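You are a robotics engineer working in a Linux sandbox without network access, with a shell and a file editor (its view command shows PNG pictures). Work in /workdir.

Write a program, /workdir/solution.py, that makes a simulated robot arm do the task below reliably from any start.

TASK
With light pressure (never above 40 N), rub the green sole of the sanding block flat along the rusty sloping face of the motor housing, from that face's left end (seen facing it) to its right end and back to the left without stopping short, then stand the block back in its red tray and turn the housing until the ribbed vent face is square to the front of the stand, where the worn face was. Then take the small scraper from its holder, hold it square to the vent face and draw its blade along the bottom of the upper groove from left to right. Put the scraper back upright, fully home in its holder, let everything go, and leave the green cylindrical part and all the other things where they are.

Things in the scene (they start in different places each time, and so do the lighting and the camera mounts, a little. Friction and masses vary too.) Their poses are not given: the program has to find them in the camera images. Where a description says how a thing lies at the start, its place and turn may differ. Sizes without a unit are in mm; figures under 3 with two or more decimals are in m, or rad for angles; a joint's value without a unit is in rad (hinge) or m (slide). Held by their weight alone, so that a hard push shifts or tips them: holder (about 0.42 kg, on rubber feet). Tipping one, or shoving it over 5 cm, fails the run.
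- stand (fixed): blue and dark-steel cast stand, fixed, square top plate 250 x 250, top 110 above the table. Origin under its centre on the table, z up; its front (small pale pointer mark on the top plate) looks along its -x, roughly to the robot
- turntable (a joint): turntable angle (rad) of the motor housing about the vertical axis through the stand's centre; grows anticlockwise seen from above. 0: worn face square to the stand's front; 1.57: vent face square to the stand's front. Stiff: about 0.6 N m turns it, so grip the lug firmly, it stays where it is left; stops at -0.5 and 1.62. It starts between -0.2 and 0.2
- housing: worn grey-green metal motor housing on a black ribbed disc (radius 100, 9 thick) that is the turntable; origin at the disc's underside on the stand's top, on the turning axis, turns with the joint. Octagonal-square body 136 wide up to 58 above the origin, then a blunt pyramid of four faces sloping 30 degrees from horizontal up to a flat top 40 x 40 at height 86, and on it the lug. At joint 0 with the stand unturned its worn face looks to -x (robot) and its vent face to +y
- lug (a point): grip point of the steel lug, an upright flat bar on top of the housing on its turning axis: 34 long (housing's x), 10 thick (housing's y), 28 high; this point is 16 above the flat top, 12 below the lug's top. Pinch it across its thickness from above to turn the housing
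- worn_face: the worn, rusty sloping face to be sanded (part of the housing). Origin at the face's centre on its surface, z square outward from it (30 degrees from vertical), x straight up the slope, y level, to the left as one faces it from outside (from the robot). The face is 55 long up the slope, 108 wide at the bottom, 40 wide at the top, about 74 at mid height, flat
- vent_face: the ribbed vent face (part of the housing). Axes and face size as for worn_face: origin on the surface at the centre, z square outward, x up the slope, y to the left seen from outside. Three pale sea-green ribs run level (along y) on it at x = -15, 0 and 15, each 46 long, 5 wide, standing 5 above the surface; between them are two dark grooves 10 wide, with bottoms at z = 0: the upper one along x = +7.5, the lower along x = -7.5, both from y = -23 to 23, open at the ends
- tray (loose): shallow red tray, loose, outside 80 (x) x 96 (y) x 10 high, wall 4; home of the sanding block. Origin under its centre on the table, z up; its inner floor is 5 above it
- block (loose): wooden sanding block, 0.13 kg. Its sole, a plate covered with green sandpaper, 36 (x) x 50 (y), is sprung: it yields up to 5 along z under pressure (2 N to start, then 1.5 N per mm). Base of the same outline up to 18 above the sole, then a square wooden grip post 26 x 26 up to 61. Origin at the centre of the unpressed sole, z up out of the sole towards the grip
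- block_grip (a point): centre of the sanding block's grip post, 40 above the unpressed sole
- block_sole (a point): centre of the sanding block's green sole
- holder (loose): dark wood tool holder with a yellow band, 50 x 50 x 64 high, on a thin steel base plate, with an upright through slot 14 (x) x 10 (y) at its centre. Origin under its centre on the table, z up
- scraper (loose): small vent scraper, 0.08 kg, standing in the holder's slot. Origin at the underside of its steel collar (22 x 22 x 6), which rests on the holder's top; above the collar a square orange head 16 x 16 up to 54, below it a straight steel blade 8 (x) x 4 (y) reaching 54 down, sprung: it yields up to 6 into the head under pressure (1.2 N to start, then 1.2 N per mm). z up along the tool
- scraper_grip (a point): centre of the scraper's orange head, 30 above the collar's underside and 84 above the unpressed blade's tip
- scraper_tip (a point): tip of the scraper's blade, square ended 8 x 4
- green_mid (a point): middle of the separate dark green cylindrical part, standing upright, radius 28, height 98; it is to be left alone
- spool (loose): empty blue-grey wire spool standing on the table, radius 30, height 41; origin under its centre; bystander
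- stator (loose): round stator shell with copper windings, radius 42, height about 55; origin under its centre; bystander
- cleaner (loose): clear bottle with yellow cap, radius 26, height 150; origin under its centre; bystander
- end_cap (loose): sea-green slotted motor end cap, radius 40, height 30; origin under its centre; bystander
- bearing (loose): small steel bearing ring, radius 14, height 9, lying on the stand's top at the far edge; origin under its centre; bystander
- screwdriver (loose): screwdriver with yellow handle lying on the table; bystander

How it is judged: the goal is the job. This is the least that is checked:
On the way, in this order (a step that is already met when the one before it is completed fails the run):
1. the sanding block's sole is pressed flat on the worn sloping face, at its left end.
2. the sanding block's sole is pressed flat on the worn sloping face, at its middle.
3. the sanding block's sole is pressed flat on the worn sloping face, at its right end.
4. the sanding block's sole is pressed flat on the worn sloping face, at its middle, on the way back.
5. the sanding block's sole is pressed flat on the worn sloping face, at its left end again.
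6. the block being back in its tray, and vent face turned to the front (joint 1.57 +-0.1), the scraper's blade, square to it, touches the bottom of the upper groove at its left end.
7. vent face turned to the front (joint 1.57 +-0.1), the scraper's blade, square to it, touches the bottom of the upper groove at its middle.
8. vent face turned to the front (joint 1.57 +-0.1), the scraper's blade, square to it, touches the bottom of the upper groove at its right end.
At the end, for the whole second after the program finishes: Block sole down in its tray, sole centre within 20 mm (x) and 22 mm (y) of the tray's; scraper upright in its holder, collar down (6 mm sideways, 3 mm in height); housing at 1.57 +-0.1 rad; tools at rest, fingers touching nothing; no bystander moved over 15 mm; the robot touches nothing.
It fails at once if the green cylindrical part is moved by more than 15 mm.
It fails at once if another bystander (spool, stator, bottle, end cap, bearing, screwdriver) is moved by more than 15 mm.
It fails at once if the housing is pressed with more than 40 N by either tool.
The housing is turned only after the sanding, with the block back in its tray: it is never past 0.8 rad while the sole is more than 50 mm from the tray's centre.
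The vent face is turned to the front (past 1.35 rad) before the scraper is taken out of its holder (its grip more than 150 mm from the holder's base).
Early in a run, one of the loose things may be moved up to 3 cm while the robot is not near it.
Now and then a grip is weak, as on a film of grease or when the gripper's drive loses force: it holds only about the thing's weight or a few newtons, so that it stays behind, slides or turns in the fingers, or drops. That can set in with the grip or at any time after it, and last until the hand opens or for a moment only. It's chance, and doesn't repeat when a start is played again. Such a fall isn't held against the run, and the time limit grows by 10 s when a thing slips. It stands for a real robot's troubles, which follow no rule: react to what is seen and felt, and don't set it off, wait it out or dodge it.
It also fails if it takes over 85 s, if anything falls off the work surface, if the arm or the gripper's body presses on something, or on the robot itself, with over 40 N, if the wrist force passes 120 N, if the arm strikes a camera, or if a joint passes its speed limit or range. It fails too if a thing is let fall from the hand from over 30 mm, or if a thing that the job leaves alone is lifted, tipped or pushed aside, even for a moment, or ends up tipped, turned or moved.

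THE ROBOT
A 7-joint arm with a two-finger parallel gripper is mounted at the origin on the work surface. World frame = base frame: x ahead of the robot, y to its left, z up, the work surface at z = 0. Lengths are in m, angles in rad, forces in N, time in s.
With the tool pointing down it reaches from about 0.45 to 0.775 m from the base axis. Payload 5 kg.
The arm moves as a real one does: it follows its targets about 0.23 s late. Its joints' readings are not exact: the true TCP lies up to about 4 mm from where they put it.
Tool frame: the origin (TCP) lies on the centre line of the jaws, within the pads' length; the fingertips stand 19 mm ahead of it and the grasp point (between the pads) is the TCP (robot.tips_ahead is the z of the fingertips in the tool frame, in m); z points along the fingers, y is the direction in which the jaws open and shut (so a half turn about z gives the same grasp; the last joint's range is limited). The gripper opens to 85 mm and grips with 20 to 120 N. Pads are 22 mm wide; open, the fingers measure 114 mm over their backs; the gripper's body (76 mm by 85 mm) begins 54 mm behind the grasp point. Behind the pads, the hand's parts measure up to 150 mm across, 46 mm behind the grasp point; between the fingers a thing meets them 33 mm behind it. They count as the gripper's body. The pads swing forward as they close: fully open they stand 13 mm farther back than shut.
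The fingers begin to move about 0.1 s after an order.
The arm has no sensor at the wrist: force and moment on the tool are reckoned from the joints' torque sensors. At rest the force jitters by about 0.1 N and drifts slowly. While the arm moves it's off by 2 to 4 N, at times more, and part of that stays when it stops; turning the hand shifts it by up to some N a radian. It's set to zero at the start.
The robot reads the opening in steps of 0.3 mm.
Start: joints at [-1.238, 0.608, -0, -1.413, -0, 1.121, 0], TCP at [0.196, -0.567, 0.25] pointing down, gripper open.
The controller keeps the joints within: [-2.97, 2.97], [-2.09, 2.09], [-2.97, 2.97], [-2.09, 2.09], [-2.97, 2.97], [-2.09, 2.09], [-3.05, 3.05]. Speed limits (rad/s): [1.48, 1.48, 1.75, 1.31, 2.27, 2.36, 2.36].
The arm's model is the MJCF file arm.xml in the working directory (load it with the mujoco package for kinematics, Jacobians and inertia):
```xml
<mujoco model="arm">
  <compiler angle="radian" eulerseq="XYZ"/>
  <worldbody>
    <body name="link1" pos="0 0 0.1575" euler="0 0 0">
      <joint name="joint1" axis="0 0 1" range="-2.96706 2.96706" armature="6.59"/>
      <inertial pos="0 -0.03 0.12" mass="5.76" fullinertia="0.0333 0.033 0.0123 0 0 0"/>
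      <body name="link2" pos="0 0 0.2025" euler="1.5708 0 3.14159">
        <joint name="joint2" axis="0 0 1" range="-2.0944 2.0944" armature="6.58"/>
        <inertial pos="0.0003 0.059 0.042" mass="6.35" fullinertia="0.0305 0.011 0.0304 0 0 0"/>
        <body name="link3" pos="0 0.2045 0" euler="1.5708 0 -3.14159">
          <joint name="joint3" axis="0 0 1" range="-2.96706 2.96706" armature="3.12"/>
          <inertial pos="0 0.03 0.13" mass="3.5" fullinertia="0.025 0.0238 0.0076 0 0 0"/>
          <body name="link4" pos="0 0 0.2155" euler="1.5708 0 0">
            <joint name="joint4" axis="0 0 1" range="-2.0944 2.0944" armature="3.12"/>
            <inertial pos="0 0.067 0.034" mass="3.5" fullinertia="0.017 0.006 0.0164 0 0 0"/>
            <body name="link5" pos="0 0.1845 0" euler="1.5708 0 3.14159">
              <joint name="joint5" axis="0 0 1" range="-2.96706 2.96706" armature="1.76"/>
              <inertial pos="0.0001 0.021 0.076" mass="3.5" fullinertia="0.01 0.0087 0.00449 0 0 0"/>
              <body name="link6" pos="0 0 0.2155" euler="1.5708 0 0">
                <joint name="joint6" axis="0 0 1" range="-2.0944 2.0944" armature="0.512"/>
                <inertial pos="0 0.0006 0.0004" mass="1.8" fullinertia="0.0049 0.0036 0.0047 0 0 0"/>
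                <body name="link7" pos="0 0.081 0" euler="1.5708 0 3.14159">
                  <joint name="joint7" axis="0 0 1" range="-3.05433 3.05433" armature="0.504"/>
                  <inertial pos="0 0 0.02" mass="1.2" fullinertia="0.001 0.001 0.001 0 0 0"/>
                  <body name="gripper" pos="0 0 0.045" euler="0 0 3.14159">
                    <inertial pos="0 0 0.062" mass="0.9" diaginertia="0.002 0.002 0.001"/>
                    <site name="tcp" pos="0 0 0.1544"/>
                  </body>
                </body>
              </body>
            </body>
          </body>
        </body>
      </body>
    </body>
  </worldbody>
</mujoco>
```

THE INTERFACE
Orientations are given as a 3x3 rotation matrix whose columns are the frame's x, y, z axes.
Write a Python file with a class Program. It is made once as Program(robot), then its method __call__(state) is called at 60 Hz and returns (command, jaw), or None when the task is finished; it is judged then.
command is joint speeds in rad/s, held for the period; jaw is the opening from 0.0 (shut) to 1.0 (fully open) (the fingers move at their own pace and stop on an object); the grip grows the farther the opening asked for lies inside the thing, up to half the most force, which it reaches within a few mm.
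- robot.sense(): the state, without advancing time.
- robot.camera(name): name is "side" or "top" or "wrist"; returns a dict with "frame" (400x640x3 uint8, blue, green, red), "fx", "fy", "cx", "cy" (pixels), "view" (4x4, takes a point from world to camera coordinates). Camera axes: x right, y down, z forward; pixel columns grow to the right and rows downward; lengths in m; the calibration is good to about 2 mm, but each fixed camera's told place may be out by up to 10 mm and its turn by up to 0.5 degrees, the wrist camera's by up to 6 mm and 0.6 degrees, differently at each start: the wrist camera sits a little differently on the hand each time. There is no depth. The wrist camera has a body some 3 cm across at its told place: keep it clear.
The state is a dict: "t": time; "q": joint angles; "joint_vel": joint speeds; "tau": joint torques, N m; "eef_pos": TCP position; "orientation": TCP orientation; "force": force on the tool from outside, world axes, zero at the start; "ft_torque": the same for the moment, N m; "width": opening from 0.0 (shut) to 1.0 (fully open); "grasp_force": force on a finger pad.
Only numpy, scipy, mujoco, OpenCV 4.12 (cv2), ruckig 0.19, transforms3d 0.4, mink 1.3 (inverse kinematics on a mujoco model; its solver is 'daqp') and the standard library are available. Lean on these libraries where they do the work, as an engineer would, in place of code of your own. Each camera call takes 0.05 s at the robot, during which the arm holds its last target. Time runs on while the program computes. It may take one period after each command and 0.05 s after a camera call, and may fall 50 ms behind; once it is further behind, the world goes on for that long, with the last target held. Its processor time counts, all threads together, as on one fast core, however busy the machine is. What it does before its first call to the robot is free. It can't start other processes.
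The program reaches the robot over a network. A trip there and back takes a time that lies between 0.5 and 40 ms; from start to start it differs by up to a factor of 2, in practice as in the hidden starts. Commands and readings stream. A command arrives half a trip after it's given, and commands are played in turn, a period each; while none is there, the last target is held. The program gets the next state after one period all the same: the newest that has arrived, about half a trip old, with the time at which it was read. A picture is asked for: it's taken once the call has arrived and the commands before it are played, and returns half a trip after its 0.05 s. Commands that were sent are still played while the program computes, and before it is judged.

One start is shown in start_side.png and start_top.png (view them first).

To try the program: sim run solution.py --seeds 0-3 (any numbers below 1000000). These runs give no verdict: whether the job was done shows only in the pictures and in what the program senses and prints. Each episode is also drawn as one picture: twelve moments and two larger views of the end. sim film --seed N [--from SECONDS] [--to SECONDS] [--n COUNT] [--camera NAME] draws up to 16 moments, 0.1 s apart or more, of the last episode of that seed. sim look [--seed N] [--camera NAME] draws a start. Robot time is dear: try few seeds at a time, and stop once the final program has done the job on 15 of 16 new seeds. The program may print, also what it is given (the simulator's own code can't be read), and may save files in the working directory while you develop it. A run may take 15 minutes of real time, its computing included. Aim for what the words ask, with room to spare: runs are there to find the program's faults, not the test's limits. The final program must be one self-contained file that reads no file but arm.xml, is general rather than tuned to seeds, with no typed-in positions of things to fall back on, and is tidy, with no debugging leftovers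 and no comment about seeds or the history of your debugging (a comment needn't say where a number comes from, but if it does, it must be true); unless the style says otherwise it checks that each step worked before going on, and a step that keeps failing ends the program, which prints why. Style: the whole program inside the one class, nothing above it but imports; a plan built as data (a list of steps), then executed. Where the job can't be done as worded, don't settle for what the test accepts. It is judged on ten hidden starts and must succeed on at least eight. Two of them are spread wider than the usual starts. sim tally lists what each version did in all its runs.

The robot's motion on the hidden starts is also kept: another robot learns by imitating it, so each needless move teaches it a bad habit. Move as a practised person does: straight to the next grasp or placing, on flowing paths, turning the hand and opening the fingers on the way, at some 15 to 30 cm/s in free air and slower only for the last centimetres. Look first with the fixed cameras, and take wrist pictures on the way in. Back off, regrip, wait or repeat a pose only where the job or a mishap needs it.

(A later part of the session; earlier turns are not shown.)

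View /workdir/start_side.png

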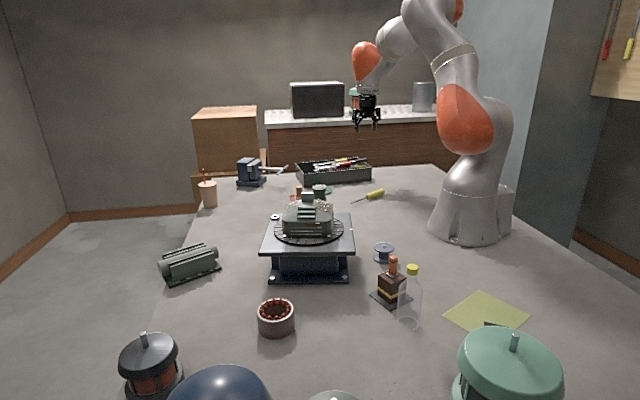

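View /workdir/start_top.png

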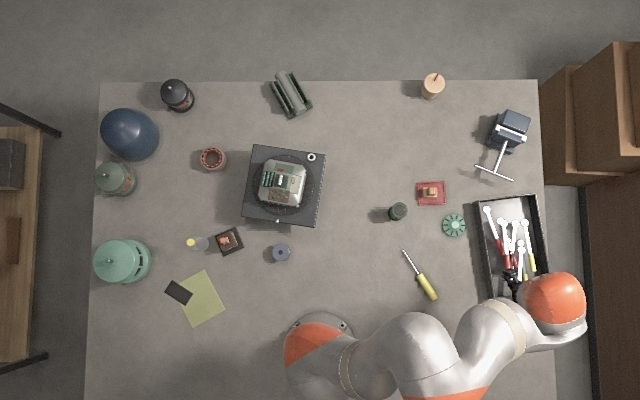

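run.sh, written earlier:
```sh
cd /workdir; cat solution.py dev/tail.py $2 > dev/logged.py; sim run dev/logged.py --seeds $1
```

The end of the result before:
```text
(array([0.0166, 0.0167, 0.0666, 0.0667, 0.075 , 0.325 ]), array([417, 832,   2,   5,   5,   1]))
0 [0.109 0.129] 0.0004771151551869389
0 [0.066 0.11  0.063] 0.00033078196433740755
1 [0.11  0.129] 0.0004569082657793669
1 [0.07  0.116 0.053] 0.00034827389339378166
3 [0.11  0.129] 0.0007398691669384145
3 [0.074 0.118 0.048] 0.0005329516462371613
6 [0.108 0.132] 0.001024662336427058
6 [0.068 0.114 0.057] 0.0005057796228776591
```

```bash
cd /workdir; cat > dev/ed.py <<'E'
class Ed:
    def __init__(s,f='solution.py'): s.f=f; s.t=open(f).read()
    def r(s,a,b):
        assert s.t.count(a)==1,(s.t.count(a),a); s.t=s.t.replace(a,b)
    def between(s,a,b,new):
        assert s.t.count(a)==1,(s.t.count(a),a); i=s.t.index(a); j=s.t.index(b,i); s.t=s.t[:i]+new+s.t[j:]
    def save(s): open(s.f,'w').write(s.t)
E
python - <<'E'
import sys; sys.path.insert(0,'dev')
from ed import Ed
e=Ed()
e.r("0.28, 1.6 ","0.27, 1.4 "); e.r("0.8 * v for","0.85 * v for")
e.r('''        worn = self.frame((-0.044''','''        # The lead pose is smoothed over 0.4 s, and sent a little ahead to make up for half of the arm's lag.
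        window = np.hanning(25) / np.hanning(25).sum()
        self.smoothing = window - 0.11 * np.gradient(window, self.DT)

        worn = self.frame((-0.044''')
e.r("deque([self.lead] * 15, maxlen=15)","deque([self.lead] * len(self.smoothing), maxlen=len(self.smoothing))")
e.r("self.pose(np.mean(self.trail, axis=0))","self.pose(self.smoothing @ np.array(self.trail))")
e.between("    def see_grip(","    def slipped(",'''    def see_grip(self, pic):
        """Measure how the tool sits in the hand: between the pads it can only slide and pitch."""
        def fit(slides, pitches, reach, doubt):
            guesses = [pic["hand"] @ self.grip @ self.frame((0, 0, slide), (0, pitch, 0)) @ self.quarter
                       for slide in slides for pitch in pitches]
            doubt = np.reshape(doubt, (2, 3)) @ np.abs(self.quarter[:3, :3])
            return (yield from self.fit(pic, self.held, guesses, reach, doubt.ravel()))

        pose, quality = yield from fit([0], [0], 0.0005, (0.0005, 0.0005, 0.0003, 0.004, 0.008, 0.004))
        if quality < 0.7:
            moved = yield from fit(np.linspace(-0.015, 0.012, 10), np.linspace(-0.6, 0.6, 11), 0.003,
                                   (0.001, 0.0005, 0.002, 0.004, 0.05, 0.004))
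            if moved[1] > quality + 0.15:
                pose, quality = moved
        if quality >= 0.45:
            self.grip = np.linalg.inv(pic["hand"]) @ pose @ self.quarter.T
        pic["screens"].append((self.shapes[self.held].hulls, pic["hand"] @ self.grip @ self.quarter))
        return quality >= 0.45

''')
e.between('''            "block": self.shape(''','''                lambda red, yellow: 8''','''            "block": self.shape(
                [edge for corners in (rect(17.7, 24.5, -40), rect(18, 24.5, -35.7), rect(17.8, 24.4, -28.4),
                                      rect(11.3, 11.3, -22), rect(12, 12, 20)) for edge in ring(corners)]
                + uprights(box(12, 12, -19, 18)), 0.003,
                [box(17.7, 24.4, -40, -22.8), box(12, 12, -19, 20)],
                np.vstack([rect(15, 21, -22), rect(5, 21, -22), rect(7, 7, 21), sides(13, -14, 14)]),
''')
e.r("        base, post = box(18, 25, -40, -22), box(13, 13, -22, 21)\n","")
e.between("            solid for side in (-1, 1) for solid in","\n    def shape(",'''            self.box(half_x, width / 2, z0, z1, 0, side * (half + inset + width / 2)) for side in (-1, 1)
            for half_x, width, inset, z0, z1 in ((11.5, 14, 0.5, -20, 19), (14, 30, 1, -40, -15), (20, 45, -5, -70, -36))])
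''')
e.r("if pressure() > 20 or np.linalg.norm(self.force()) > 28:","if np.linalg.norm(self.force() - np.mean(free[-15:], axis=0)) > 18:")
e.r('''free.append(self.state["force"] @ normal)
            return bool(free) and pressure()''','''free.append(self.state["force"])
            return pressure()''')
e.r("return self.force() @ normal - np.mean(free[-15:] or [self.force() @ normal])","return (self.force() - np.mean(free[-15:], axis=0)) @ normal")
e.r("tool.squeeze, []","tool.squeeze, [self.force()]")
e.r("give = 0.0004","give = 0.00008")
e.r('''return len(free) == 15 and self.force()[2] - np.mean(free) > limit''','''return len(free) == 15 and self.force(3)[2] - np.mean(free) > limit''')
e.r('''    def force(self):
        return np.mean(self.forces, axis=0)''','''    def force(self, periods=9):
        return np.mean(list(self.forces)[-periods:], axis=0)''')
e.r('''            name, self.held = self.held, None
            self.halt()
''','''            name, self.held = self.held, None
''')
e.r("(0.09, 0.122, -0.02, -0.04)]","(0.105, 0.122, -0.02, -0.05)]")
e.r("/ 0.3, 0, 1))","/ (0.2 + 3 * dark[0]), 0, 1))")
e.save()
E
cat > dev/t8.py <<'E'
import sys; sys.path[:0]=['.','dev']
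from solution import *; import pickle
np.set_printoptions(precision=1,suppress=True,linewidth=170)
s=Program(None); D=pickle.load(open(f'data/r_635_-84.pkl','rb'))
P=[p for p in D['pics'] if p['grip'][0]]; _,g,q=P[0]['grip']; s.held='block'; s.quarter=q
f0=s.fit
def fit(*a):
    r=yield from f0(*a); print(round(r[1],2),end=' '); return r
s.fit=fit
for off in (np.eye(4),s.frame((0,0,.006)),s.frame((0,0,-.004),(0,.25,0)),s.frame((0,0,0),(0,-.1,0)),s.frame((0.002,0,.008),(0,-.4,0))):
  for p in P[:5]:
    s.state={'width':p['w']/.085}; p['screens']=[(s.finger_hulls(),p['hand'])]; s.grip=g@off; t=time.process_time()
    ok=s.complete(s.see_grip(p)); d=np.linalg.inv(g)@s.grip; print(ok,d[:3,3]*1000,round(np.degrees(d[0,2]),1),round(time.process_time()-t,2))
  print()
for f in D['fits']:
    if f['name']=='block' and 'take' in D['pics'][f['i']]['step']:
        p=D['pics'][f['i']]; p['screens']=f['screens']; T,q=s.complete(f0(p,'block',f['guesses'],f['reach'],f['doubt'])); print(q,T[:3,3]*1000,s.yaw(T),f['pose'][:3,3]*1000,s.yaw(f['pose']))
E
OMP_NUM_THREADS=1 python dev/t8.py;OMP_NUM_THREADS=1 python dev/t4.py | cut -c1-150
```

```text
0.76 True [-0.  -0.3  0. ] 0.0 0.07
0.88 True [ 0.  -0.1  0. ] -0.0 0.05
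0.73 True [-0.  -0.2  0. ] 0.0 0.05
0.77 True [-0. -0.  0.] -0.0 0.05
0.85 True [-0.1  0.1  0. ] 0.0 0.05

0.52 0.56 True [ 0.7 -0.   5.8] -0.2 0.4
0.4 0.63 True [ 0.5 -0.1 -1.6] 6.4 0.47
0.24 0.5 True [ 0.6 -0.2 -4.4] 17.2 0.37
0.33 0.77 True [ 0.4  0.1 -1.7] 6.4 0.33
0.48 0.59 True [0.5 0.1 5.9] -0.1 0.39

0.52 0.51 True [-0.1 -0.2 -3.9] 14.2 0.37
0.63 0.54 True [-0.1 -0.1 -4. ] 14.2 0.37
0.54 0.5 True [-0.1 -0.3 -4. ] 14.2 0.36
0.56 0.57 True [-0.1 -0.  -3.9] 14.2 0.36
0.62 0.5 True [-0.1 -0.1 -3.9] 14.2 0.36

0.35 0.79 True [ 0.5  0.1 -1.9] 6.8 0.39
0.42 0.62 True [ 0.5 -0.1 -1.7] 6.7 0.38
0.35 0.46 False [-0.  0. -0.] -5.7 0.41
0.37 0.65 True [ 1.  -0.1 -4.4] 17.9 0.48
0.5 0.79 True [ 0.5  0.1 -1.7] 6.7 0.46

0.35 0.72 True [ 4.  -0.4  2.4] 8.6 0.37
0.41 0.81 True [ 3.8 -0.   2.3] 8.3 0.35
0.48 0.73 True [ 3.9 -0.   2.5] 8.3 0.35
0.39 0.81 True [3.9 0.1 2.3] 8.3 0.35
0.34 0.81 True [3.9 0.2 2.6] 8.2 0.4

0.6011904761904762 [544.2 203.2  45.5] -0.027601426658487593 [545.7 201.1  45.5] -0.07800697783198164
0.6231884057971014 [544.3 201.5  45.2] -0.05593522292921763 [545.  200.4  45.2] -0.07667641655566036
0.8529411764705882 [561.4 202.   44.9] 0.02982744196861882 [562.3 201.9  44.9] 0.02546906352496115
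0.6884057971014492 [563.4 203.1  45.4] 0.04490548223035817 [564.  202.2  45.4] 0.023436435241805293
p00 0.59 pa0.95 [st 0.49/0.13] [tr 0.39/0.13] [st 0.80/0.18] [ho 0.80/0.08] [gr 0.68/0.31] [bo 0.31/0.05] st0.99 tr0.62 ho0.58        [(15, 0, 0.0), (
p01 0.63 pa0.97 [st 0.46/0.17] [tr 0.37/0.15] [st 0.85/0.18] [ho 0.67/0.05] [gr 0.70/0.33] [bo 0.26/0.09] st0.83 tr0.58 ho0.71        [(15, 0, 0.0), (
p02 0.61 pa0.97 [st 0.50/0.19] [tr 0.35/0.15] [st 0.85/0.25] [ho 0.72/0.13] [gr 0.65/0.34] [bo 0.27/0.04] st0.95 tr0.62 ho0.60        [(15, 0, 1.3), (
p03 0.63 pa0.99 [st 0.31/0.25] [tr 0.21/0.14] [st 0.78/0.16] [ho 0.73/0.13] [gr 0.75/0.25] [bo 0.28/0.05] st0.92 tr0.67 ho0.56        [(15, 0, 0.0), (
p04 0.62 pa0.97 [st 0.54/0.14] [tr 0.29/0.08] [st 0.63/0.17] [ho 0.75/0.26] [gr 0.74/0.37] [bo 0.28/0.03] st0.98 tr0.58 ho0.74        [(15, 0, 0.0), (
p05 0.51 pa0.97 [st 0.20/0.15] [tr 0.30/0.09] [st 0.68/0.13] [ho 0.60/0.05] [gr 0.67/0.28] [bo 0.27/0.03] st0.96 tr0.62 ho0.72        [(15, 0, 0.0), (
p06 0.57 pa0.73 [st 0.44/0.17] [tr 0.35/0.11] [st 0.79/0.20] [ho 0.70/0.08] [gr 0.79/0.25] [bo 0.28/0.08] st1.00 tr0.46 ho0.61        [(15, 0, 0.0), (
p07 0.62 pa0.96 [st 0.51/0.16] [tr 0.33/0.14] [st 0.81/0.24] [ho 0.76/0.14] [gr 0.72/0.36] [bo 0.32/0.05] st0.99 tr0.66 ho0.63        [(15, 0, 0.0), (
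p08 0.6 pa0.99 [st 0.33/0.16] [tr 0.29/0.10] [st 0.69/0.19] [ho 0.82/0.14] [gr 0.80/0.22] [bo 0.30/0.06] st0.95 tr0.69 ho0.74        [(15, 0, 0.0), (1
p09 0.57 pa0.97 [st 0.39/0.14] [tr 0.30/0.14] [st 0.81/0.19] [ho 0.78/0.12] [gr 0.60/0.39] [bo 0.26/0.04] st0.95 tr0.64 ho0.75        [(22, 0, 0.0), (
p10 0.61 pa0.97 [st 0.44/0.14] [tr 0.36/0.11] [st 0.78/0.24] [ho 0.73/0.10] [gr 0.65/0.32] [bo 0.29/0.04] st0.88 tr0.62 ho0.69        [(15, 0, 0.0), (
p11 0.65 pa0.94 [st 0.38/0.15] [tr 0.33/0.16] [st 0.81/0.33] [ho 0.76/0.22] [gr 0.71/0.22] [bo 0.27/0.05] st0.93 tr0.64 ho0.62        [(15, 0, 0.0), (
p12 0.66 pa0.94 [st 0.35/0.20] [tr 0.34/0.13] [st 0.83/0.19] [ho 0.79/0.24] [gr 0.73/0.25] [bo 0.29/0.04] st0.96 tr0.61 ho0.48        [(15, 0, 1.9), (
p13 0.67 pa0.97 [st 0.48/0.14] [tr 0.26/0.13] [st 0.79/0.18] [ho 0.73/0.06] [gr 0.59/0.40] [bo 0.28/0.05] st0.99 tr0.67 ho0.79        [(15, 0, 0.0), (
p14 0.6 pa0.86 [st 0.41/0.15] [tr 0.39/0.09] [st 0.71/0.19] [ho 0.60/0.15] [gr 0.77/0.35] [bo 0.27/0.04] st0.80 tr0.58 ho0.59        [(15, 0, 0.0), (1
p15 0.59 pa0.97 [st 0.35/0.13] [tr 0.35/0.10] [st 0.73/0.18] [ho 0.80/0.09] [gr 0.57/0.37] [bo 0.27/0.03] st0.97 tr0.57 ho0.56        [(15, 0, 0.0), (
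p16 0.54 pa0.95 [st 0.45/0.17] [tr 0.33/0.07] [st 0.59/0.14] [ho 0.42/0.12] [gr 0.79/0.32] [bo 0.30/0.16] st1.00 tr0.60 ho0.69        [(15, 0, 0.0), (
p17 0.57 pa0.97 [st 0.51/0.16] [tr 0.35/0.16] [st 0.82/0.26] [ho 0.76/0.06] [gr 0.62/0.36] [bo 0.28/0.04] st0.96 tr0.46 ho0.67        [(15, 0, 0.0), (
p18 0.55 pa0.97 [st 0.45/0.17] [tr 0.33/0.11] [st 0.76/0.26] [ho 0.72/0.07] [gr 0.68/0.28] [bo 0.05/0.04] st0.99 tr0.61 ho0.70        [(15, 0, 0.0), (
p19 0.61 pa0.96 [st 0.47/0.21] [tr 0.36/0.10] [st 0.73/0.22] [ho 0.79/0.08] [gr 0.75/0.37] [bo 0.23/0.04] st0.95 tr0.59 ho0.59        [(15, -1, 5.9), 
p20 0.55 pa0.97 [st 0.47/0.12] [tr 0.39/0.06] [st 0.53/0.17] [ho 0.72/0.08] [gr 0.67/0.39] [bo 0.24/0.07] st0.79 tr0.57 ho0.74        [(15, 0, 0.2), (
p21 0.55 pa0.97 [st 0.51/0.17] [tr 0.37/0.12] [st 0.78/0.11] [ho 0.28/0.15] [gr 0.72/0.30] [bo 0.28/0.06] st0.94 tr0.75 ho0.57        [(15, 0, 0.0), (
p22 0.55 pa0.99 [st 0.41/0.14] [tr 0.27/0.15] [st 0.79/0.16] [ho 0.72/0.10] [gr 0.75/0.31] [bo 0.29/0.05] st0.90 tr0.61 ho0.67        [(15, 0, 0.0), (
p23 0.57 pa0.99 [st 0.50/0.16] [tr 0.34/0.15] [st 0.82/0.20] [ho 0.80/0.17] [gr 0.70/0.30] [bo 0.28/0.04] st0.96 tr0.58 ho0.57        [(15, 0, 0.0), (
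[-0.734 -0.274  0.024]
```

```bash
cd /workdir; python - <<'E'
import sys; sys.path.insert(0,'dev')
from ed import Ed
e=Ed()
e.between('''            "block": self.shape(''','''            "scraper": self.shape(''','''            "block": self.shape(
                ring(rect(17.7, 24.7, -22)) + ring(rect(12.3, 12.3, 20.4)) + uprights(box(12.2, 12.2, -19, 18)), 0.003, *block),
            "held block": self.shape(
                [edge for corners in (rect(17.7, 24.5, -40), rect(18, 24.5, -35.7), rect(17.8, 24.4, -28.4),
                                      rect(11.3, 11.3, -22), rect(12, 12, 20)) for edge in ring(corners)]
                + uprights(box(12, 12, -19, 18)), 0.003, *block),
''')
e.r("        collar, head, blade =",'''        block = ([box(17.7, 24.4, -40, -22.8), box(12, 12, -19, 20)],
                 np.vstack([rect(15, 21, -22), rect(5, 21, -22), rect(7, 7, 21), sides(13, -14, 14)]),
                 lambda red, yellow: 8 * yellow)
        collar, head, blade =''')
e.r('''            "scraper": self.shape(
                ring(collar[4:]) + ring(rect(7.6, 7.6, 23.5)) + uprights(box(7.4, 7.4, -23, 22)) + uprights(blade)
                + ring(blade[:4]), 0.003, [collar, box(7.4, 7.4, -24, 23.5), blade],
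                np.vstack([rect(4, 4, 24), sides(8, -18, 8)]),
                lambda red, yellow: 4 * (red + yellow) - 1.5),
''','''            "scraper": self.shape(handle, 0.003, *scraper),
            "held scraper": self.shape(handle + uprights(blade) + ring(blade[:4]) * 2 + ring(collar[:4]), 0.003, *scraper),
''')
e.r("        pad_edges = [((10.2",'''        handle = ring(collar[4:]) + ring(rect(7.6, 7.6, 23.5)) + uprights(box(7.4, 7.4, -23, 22))
        scraper = ([collar, box(7.4, 7.4, -24, 23.5), blade], np.vstack([rect(4, 4, 24), sides(8, -18, 8)]),
                   lambda red, yellow: 4 * (red + yellow) - 1.5)
        pad_edges = [((10.2''')
e.r("collar, head, blade = box(11, 11, -30, -24), box(8, 8, -24, 24), box","collar, blade = box(11, 11, -30, -24), box")
e.r("self.fit(pic, self.held, guesses",'self.fit(pic, "held " + self.held, guesses')
e.r("if quality < 0.7:\n            moved","if quality < 0.0:\n            moved")
e.r("        if quality >= 0.45:\n            self.grip","        if quality >= 0.6:\n            self.grip"); e.r("return quality >= 0.45","return quality >= 0.3")
e.save()
E
sed -i "s/if p\['grip'\]\[0\]==f\['name'\]/if f['name'][:4]=='held'/" dev/show.py; bash dev/run.sh 0
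```

```text
seed 0: ran (40.43 s, 0.15 s of it while the program computed)
  peaks (forces smoothed over 0.04 s; joint_speed as a share of its limit): {'wrist_N': 11.84, 'joint_speed': 0.67}
  printed:
    tag 635_-84 0.0:survey 0.0:take block 5.9:rub block 14.3:stow block 18.0:turn 23.7:take scraper 27.2:rub scraper 33.6:stow scraper 38.7:finish
seed 0 drawn, picture: /workdir/pics/film_28_0.png
1 run
```

```bash
cd /workdir; python dev/show.py 635_-84
```

View /workdir/pics/a.png

View /workdir/pics/b.png

View /workdir/pics/film_28_0.png

```text
  0.0 +0.00 survey        pads     q=0.96 [ 193.2 -564.7  250. ] -1.235 
  0.0 +0.00 survey        stand    q=0.99 [635.4 -84.  110. ] -0.222 
  0.0 +0.00 survey        tray     q=0.62 [555.7 202.5   0. ] 0.081 
  0.0 +0.00 survey        holder   q=0.58 [ 480.2 -288.2    0. ] 0.336 
  3.5 +0.17 take block    tray     q=0.91 [546.7 203.8   0.5] 0.026 
  3.5 +0.27 take block    block    q=0.93 [545.8 201.1  45.5] -0.055 
  4.3 +0.11 take block    tray     q=0.90 [545.9 201.7   0.2] 0.029 
  4.3 +0.16 take block    block    q=0.67 [544.9 200.7  45.4] -0.079 
  7.3 +0.12 rub block     held block q=0.73 [561.   61.8 243.1] -0.160 grip [0.9 0.2 2.9] pitch 15.0
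  7.3 +0.32 rub block     housing  q=0.72 [625.5 -88.  109.3] -0.101 
  7.6 +0.11 rub block     held block q=0.84 [555.3 -12.5 262.5] -0.208 grip [0.9 0.4 2.9] pitch 15.1
  7.6 +0.17 rub block     housing  q=0.80 [625.4 -87.6 107.2] -0.096 
 14.2 +0.10 rub block     held block q=0.90 [553.2 -48.9 233.9] -0.096 grip [0.9 0.8 2.9] pitch 15.1
 15.2 +0.11 stow block    held block q=0.91 [555.8  89.  234.1] -0.023 grip [0.9 0.9 2.9] pitch 15.1
 15.2 +0.21 stow block    tray     q=1.00 [545.3 203.    0.5] 0.031 
 16.1 +0.10 stow block    held block q=0.80 [545.7 203.1 113.1] 0.031 grip [1.  1.  2.9] pitch 15.0
 16.1 +0.13 stow block    tray     q=0.93 [546.1 201.7   0.1] 0.029 
 17.6 +0.10 stow block    tray     q=0.99 [546.5 201.4   0.2] 0.029 
 17.6 +0.13 stow block    block    q=0.76 [546.8 202.7  45.2] 0.032 
 19.1 +0.23 turn          housing  q=0.71 [625.8 -88.6 107.7] -0.098 
 19.4 +0.12 turn          housing  q=0.70 [626.2 -87.  108.1] -0.096 
 22.4 +0.14 turn          housing  q=0.76 [626.3 -86.  108.6] 1.006 
 23.5 +0.15 turn          housing  q=0.81 [625.9 -86.1 108.3] 1.350 
 24.6 +0.16 take scraper  holder   q=0.68 [ 466.1 -287.1    0.1] 0.297 
 24.6 +0.21 take scraper  scraper  q=0.60 [ 466.8 -286.9   94. ] 0.287 
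 25.1 +0.10 take scraper  holder   q=0.62 [ 467.4 -286.7    0.2] 0.318 
 25.1 +0.15 take scraper  scraper  q=0.74 [ 467.8 -286.5   94.2] 0.319 
 28.8 +0.12 rub scraper   held scraper q=0.85 [ 517.2 -135.3  297.5] -0.988 grip [ 0.7 -0.2  3. ] pitch 14.8
 28.8 +0.32 rub scraper   housing  q=0.76 [626.7 -86.1 107.3] 1.333 
 29.3 +0.10 rub scraper   held scraper q=0.65 [524.1 -68.4 306.2] -1.550 grip [ 0.6 -0.2  3. ] pitch 14.6
 29.3 +0.17 rub scraper   housing  q=0.81 [625.9 -86.7 106.1] 1.343 
 33.5 +0.12 rub scraper   held scraper q=0.75 [530.8 -89.3 276.5] -1.799 grip [ 0.6 -0.2  3. ] pitch 14.6
 34.8 +0.12 stow scraper  held scraper q=0.74 [ 495.2 -209.5  274.9] -0.492 grip [ 0.6 -0.2  3. ] pitch 14.6
 34.8 +0.19 stow scraper  holder   q=0.70 [ 465.7 -285.9    0. ] 0.298 
 35.7 +0.10 stow scraper  held scraper q=0.73 [ 466.  -286.   217.9] 0.295 grip [ 0.5 -0.2  3. ] pitch 14.7
 35.7 +0.13 stow scraper  holder   q=0.70 [ 467.  -286.7    0.2] 0.309 
 38.3 +0.11 stow scraper  holder   q=0.62 [ 468.2 -286.6    1.1] 0.305 
 38.3 +0.16 stow scraper  scraper  q=0.78 [ 467.1 -286.6   95. ] 0.323
```

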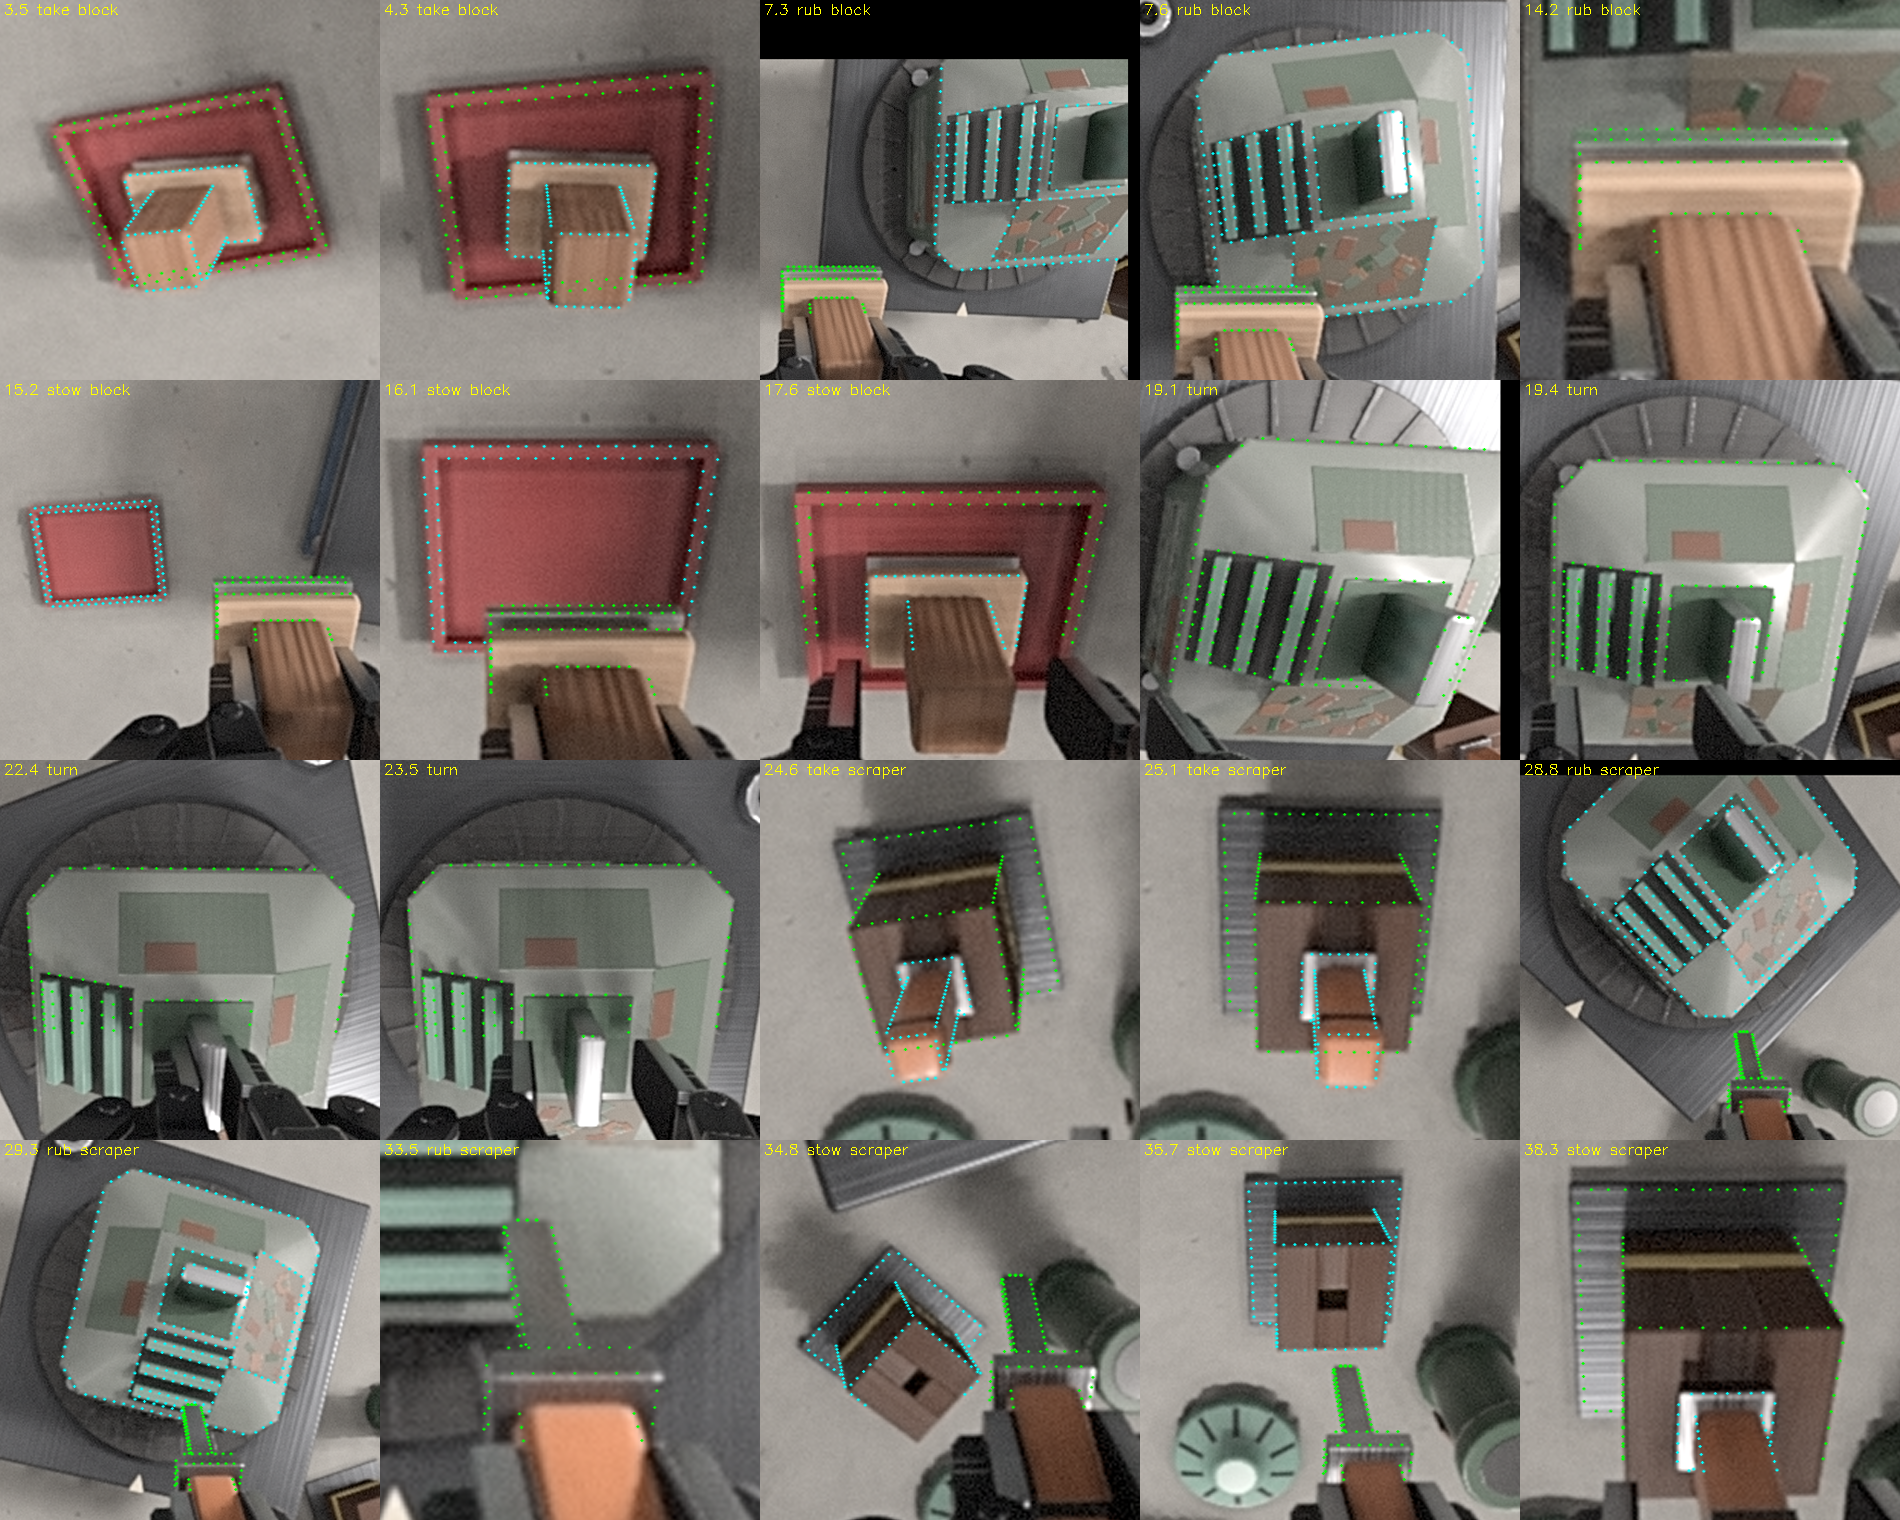

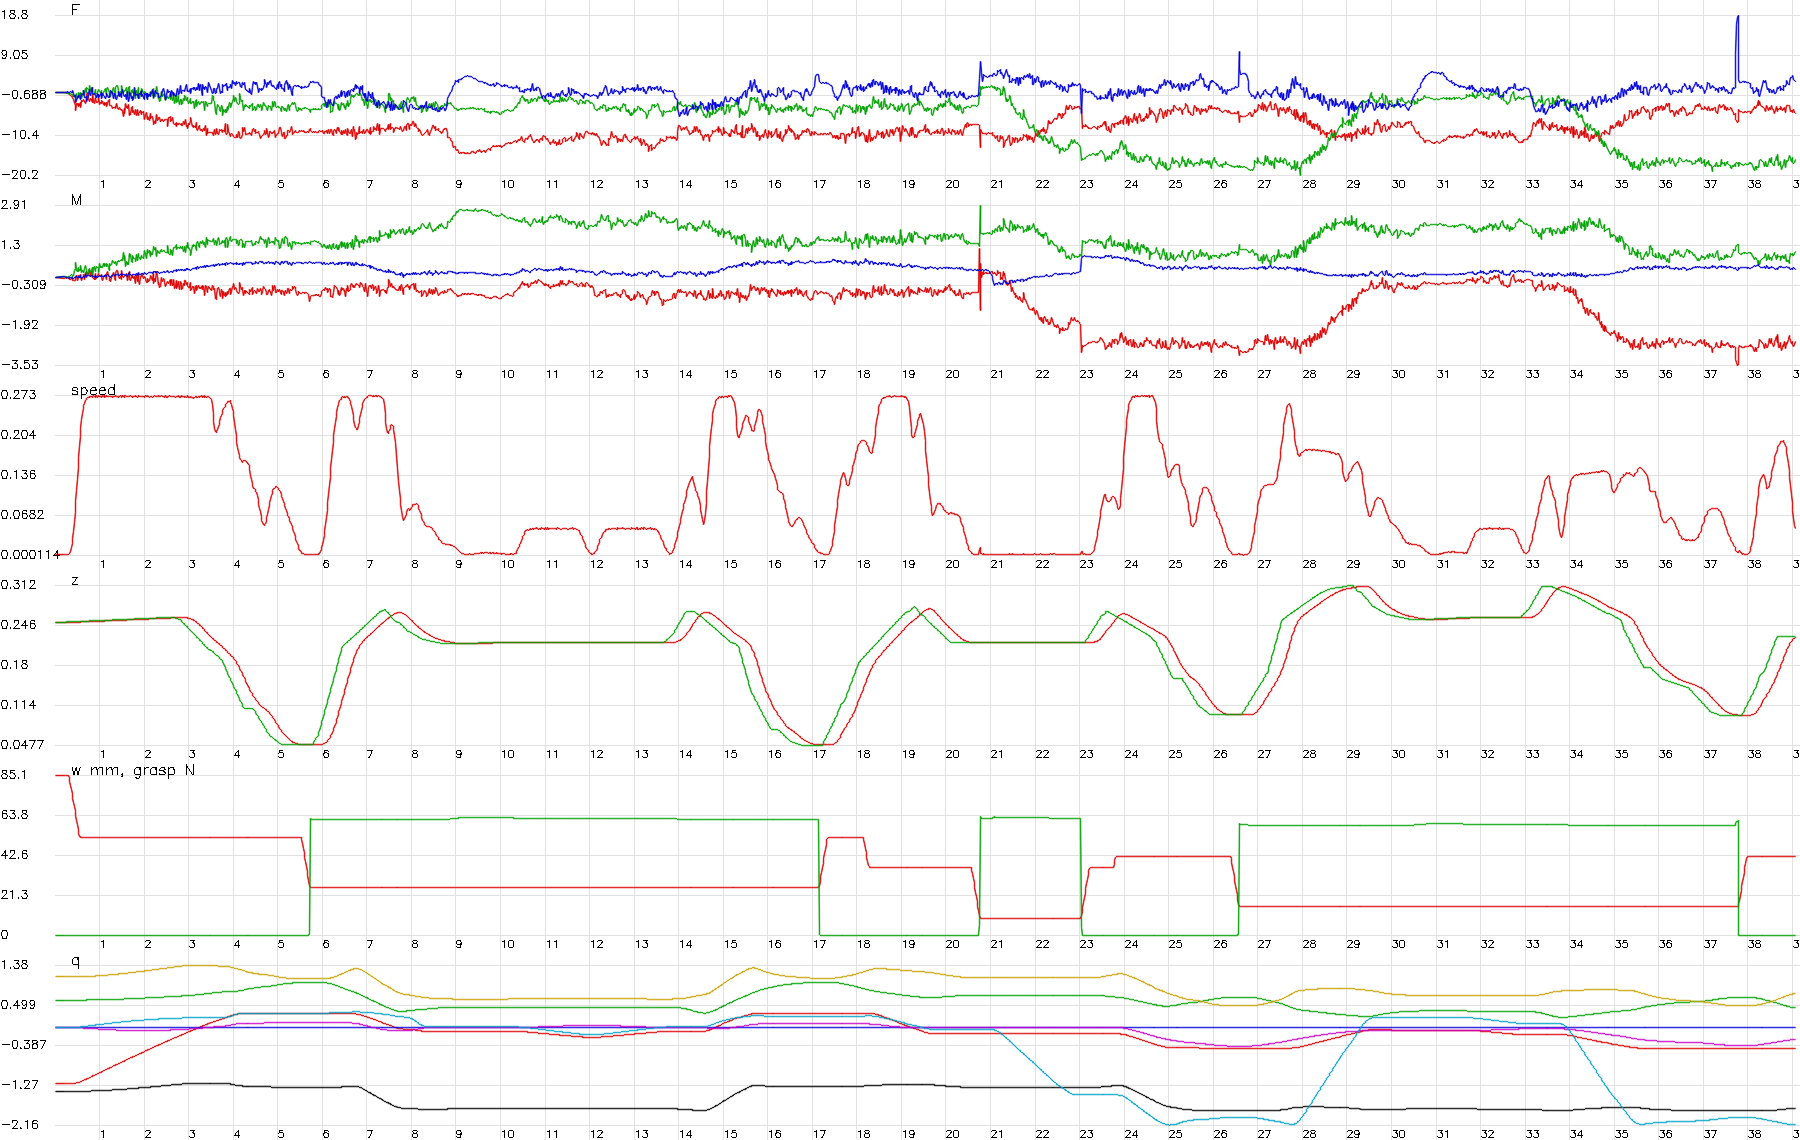

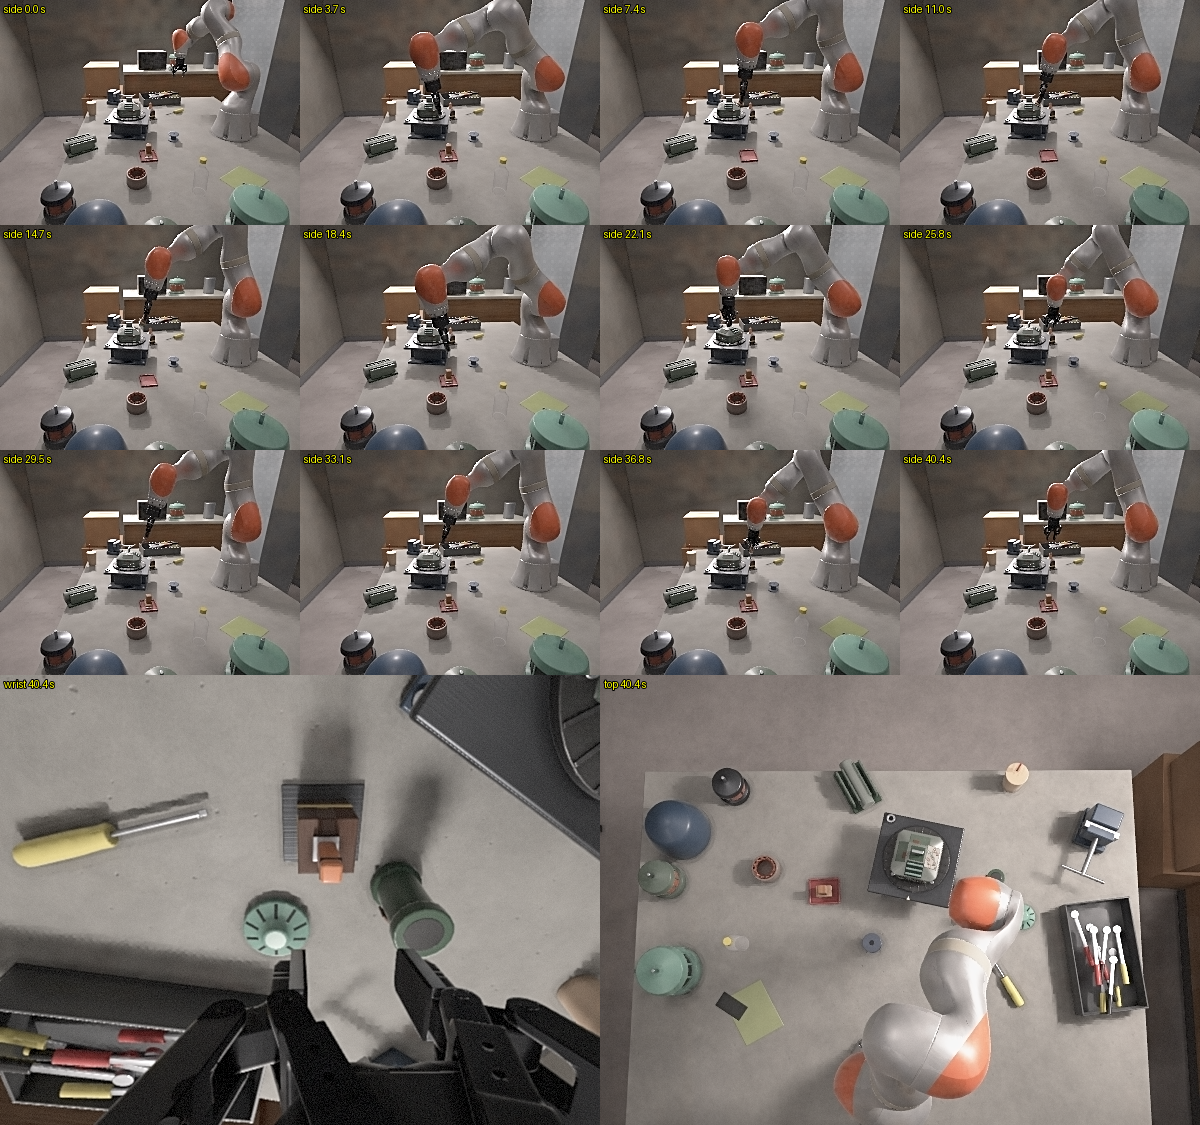

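```bash
cd /workdir; python - <<'E'
import sys; sys.path.insert(0,'dev')
from ed import Ed
e=Ed()
e.r("ring(rect(38, 38, 3))","ring(rect(40, 40, 3))")
e.between("            push = (self.force() - rest)","            yield\n",'''            self.lead = self.lead + [0, 0, 0, 0, 0, np.clip(goal - self.lead[5], -self.DT, self.DT)]
            pried = self.width() > 0.018 or np.linalg.norm(self.force() - rest) > 60
''')
e.r('''        if np.percentile(felt, 5) < 1.5:''','''        self.DBG = (round(1000 * (depth - tool.squeeze), 1), np.percentile(felt, (0, 50, 100)).round(1))
        if np.percentile(felt, 5) < 1.5:''')
e.save()
e=Ed('dev/tail.py')
e.r("    def picture(",'''    def stroke(s,*a):
        yield from super().stroke(*a); print(f"   {s.held} trim,F",*s.DBG,'hz',round(s.at['housing'][2,3]*1000,1))
    def picture(''')
e.r("        print('tag',","        print('minq',{n:round(float(min(f['q'] for f in s.fits[4:] if f['name']==n)),2) for n in sorted({f['name'] for f in s.fits[4:]})},'turn',round(s.yaw(s.at['housing'])-s.yaw(s.at['stand']),3))\n        print('tag',")
e.save()
E
bash dev/run.sh 1-8
```

```text
seed 1: ran (39.96 s, 0.12 s of it while the program computed)
  peaks (forces smoothed over 0.04 s; joint_speed as a share of its limit): {'wrist_N': 11.19, 'joint_speed': 0.45}
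  printed:
       block trim,F -2.3 [4.1 5.  6.6] hz 106.4
       scraper trim,F -2.0 [5.5 6.5 7.5] hz 106.4
    minq {'block': 0.79, 'held block': 0.72, 'held scraper': 0.51, 'holder': 0.74, 'housing': 0.78, 'scraper': 0.69, 'tray': 0.63} turn 1.569
    tag 612_-70 0.0:survey 0.0:take block 6.0:rub block 14.4:stow block 18.3:turn 24.1:take scraper 28.0:rub scraper 33.5:stow scraper 38.3:finish
seed 2: ran (37.31 s, 0.09 s of it while the program computed)
  peaks (forces smoothed over 0.04 s; joint_speed as a share of its limit): {'wrist_N': 28.12, 'joint_speed': 0.49}
  printed:
       block trim,F 0.0 [4.2 5.3 6.3] hz 108.2
       scraper trim,F -1.2 [5.1 6.2 7. ] hz 107.5
    minq {'block': 0.7, 'held block': 0.58, 'held scraper': 0.7, 'holder': 0.78, 'housing': 0.69, 'scraper': 0.61, 'tray': 0.8} turn 1.566
    tag 680_-9 0.0:survey 0.0:take block 4.1:rub block 11.8:stow block 15.8:turn 21.4:take scraper 25.2:rub scraper 30.7:stow scraper 35.6:finish
seed 3: ran (37.55 s, 0.14 s of it while the program computed)
  peaks (forces smoothed over 0.04 s; joint_speed as a share of its limit): {'wrist_N': 17.99, 'joint_speed': 0.64}
  printed:
       block trim,F -1.6 [4.2 5.  6.7] hz 107.5
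       scraper trim,F -2.7 [4.2 7.1 8. ] hz 107.2
    minq {'block': 0.8, 'held block': 0.81, 'held scraper': 0.57, 'holder': 0.79, 'housing': 0.7, 'scraper': 0.73, 'tray': 0.72} turn 1.571
    tag 561_-93 0.0:survey 0.0:take block 3.6:rub block 12.0:stow block 15.9:turn 21.9:take scraper 25.7:rub scraper 31.1:stow scraper 35.8:finish
seed 4: ran (38.28 s, 0.18 s of it while the program computed)
  peaks (forces smoothed over 0.04 s; joint_speed as a share of its limit): {'wrist_N': 13.93, 'joint_speed': 0.52}
  printed:
       block trim,F -2.7 [3.5 5.2 8.8] hz 108.0
       scraper trim,F -0.6 [4.8 5.8 6.4] hz 107.7
    minq {'block': 0.66, 'held block': 0.25, 'held scraper': 0.63, 'holder': 0.62, 'housing': 0.0, 'scraper': 0.66, 'tray': 0.91} turn 1.555
    tag 629_91 0.0:survey 0.0:take block 4.3:rub block 12.3:stow block 17.0:turn 22.8:take scraper 26.2:rub scraper 31.7:stow scraper 36.6:finish
seed 5: ran (84.18 s, 0.28 s of it while the program computed)
  peaks (forces smoothed over 0.04 s; joint_speed as a share of its limit): {'wrist_N': 36.16, 'joint_speed': 0.83}
  printed:
       block trim,F -3.0 [3.7 5.1 6.7] hz 102.9
    32.3 s, rub scraper: the tool met something above the face
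    43.7 s, rub scraper: the tool met something above the face
    49.0 s, stow scraper: the scraper does not stand in the holder
    55.3 s, stow scraper: the scraper does not stand in the holder
    68.2 s, rub scraper: the tool met something above the face
    70.5 s, stow scraper: the scraper and the holder are not to be seen together
    82.8 s, rub scraper: the tool met something above the face
    Giving up: this step keeps failing.
    minq {'block': 0.64, 'held block': 0.8, 'held scraper': 0.15, 'holder': 0.0, 'housing': 0.53, 'scraper': 0.0, 'tray': 0.49} turn 1.571
    tag 612_-6 0.0:survey 0.0:take block 4.5:rub block 13.2:stow block 17.8:turn 23.6:take scraper 28.5:rub scraper 32.3:stow scraper 37.5:take scraper 40.0:rub scraper 43.7:stow scraper 49.0:take scraper 51.6:stow scraper 55.3:take scraper 58.0:stow scraper 61.8:take scraper 64.5:rub scraper 68.2:stow scraper 70.5:stow scraper 74.2:take scraper 79.0:rub scraper
seed 6: ran (50.85 s, 0.07 s of it while the program computed)
  peaks (forces smoothed over 0.04 s; joint_speed as a share of its limit): {'wrist_N': 12.47, 'joint_speed': 0.46}
  printed:
    10.6 s, rub block: the face is not felt where it was seen
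       block trim,F -0.9 [3.5 5.7 7.8] hz 107.3
       scraper trim,F -1.3 [4.8 6.1 7. ] hz 106.2
    minq {'block': 0.61, 'held block': 0.48, 'held scraper': 0.59, 'holder': 0.81, 'housing': 0.77, 'scraper': 0.62, 'tray': 0.8} turn 1.565
    tag 627_-4 0.0:survey 0.0:take block 3.7:rub block 10.6:stow block 15.0:take block 17.2:rub block 25.2:stow block 29.5:turn 35.3:take scraper 39.2:rub scraper 44.3:stow scraper 49.2:finish
seed 7: ran (39.23 s, 0.28 s of it while the program computed)
  peaks (forces smoothed over 0.04 s; joint_speed as a share of its limit): {'wrist_N': 15.92, 'joint_speed': 0.7}
  printed:
       block trim,F -1.6 [3.  5.5 9.3] hz 107.0
       scraper trim,F -0.7 [5.1 5.8 6.9] hz 106.3
    minq {'block': 0.8, 'held block': 0.78, 'held scraper': 0.61, 'holder': 0.85, 'housing': 0.74, 'scraper': 0.67, 'tray': 0.89} turn 1.57
    tag 571_-55 0.0:survey 0.0:take block 6.0:rub block 13.4:stow block 17.1:turn 22.4:take scraper 27.3:rub scraper 32.7:stow scraper 37.5:finish
seed 8: ran (39.61 s, 0.12 s of it while the program computed)
  peaks (forces smoothed over 0.04 s; joint_speed as a share of its limit): {'wrist_N': 14.12, 'joint_speed': 0.75}
  printed:
       block trim,F -0.0 [4.  5.4 6.3] hz 108.7
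       scraper trim,F -1.5 [3.6 4.7 6.2] hz 107.1
    minq {'block': 0.57, 'held block': 0.86, 'held scraper': 0.7, 'holder': 0.71, 'housing': 0.7, 'scraper': 0.67, 'tray': 0.76} turn 1.561
    tag 669_89 0.0:survey 0.0:take block 4.5:rub block 12.5:stow block 16.9:turn 22.6:take scraper 26.7:rub scraper 33.0:stow scraper 37.9:finish
seed 1 drawn, picture: /workdir/pics/film_36_1.png
seed 2 drawn, picture: /workdir/pics/film_36_2.png
seed 3 drawn, picture: /workdir/pics/film_36_3.png
seed 4 drawn, picture: /workdir/pics/film_36_4.png
seed 5 drawn, picture: /workdir/pics/film_36_5.png
seed 6 drawn, picture: /workdir/pics/film_36_6.png
seed 7 drawn, picture: /workdir/pics/film_36_7.png
seed 8 drawn, picture: /workdir/pics/film_36_8.png
8 run
```

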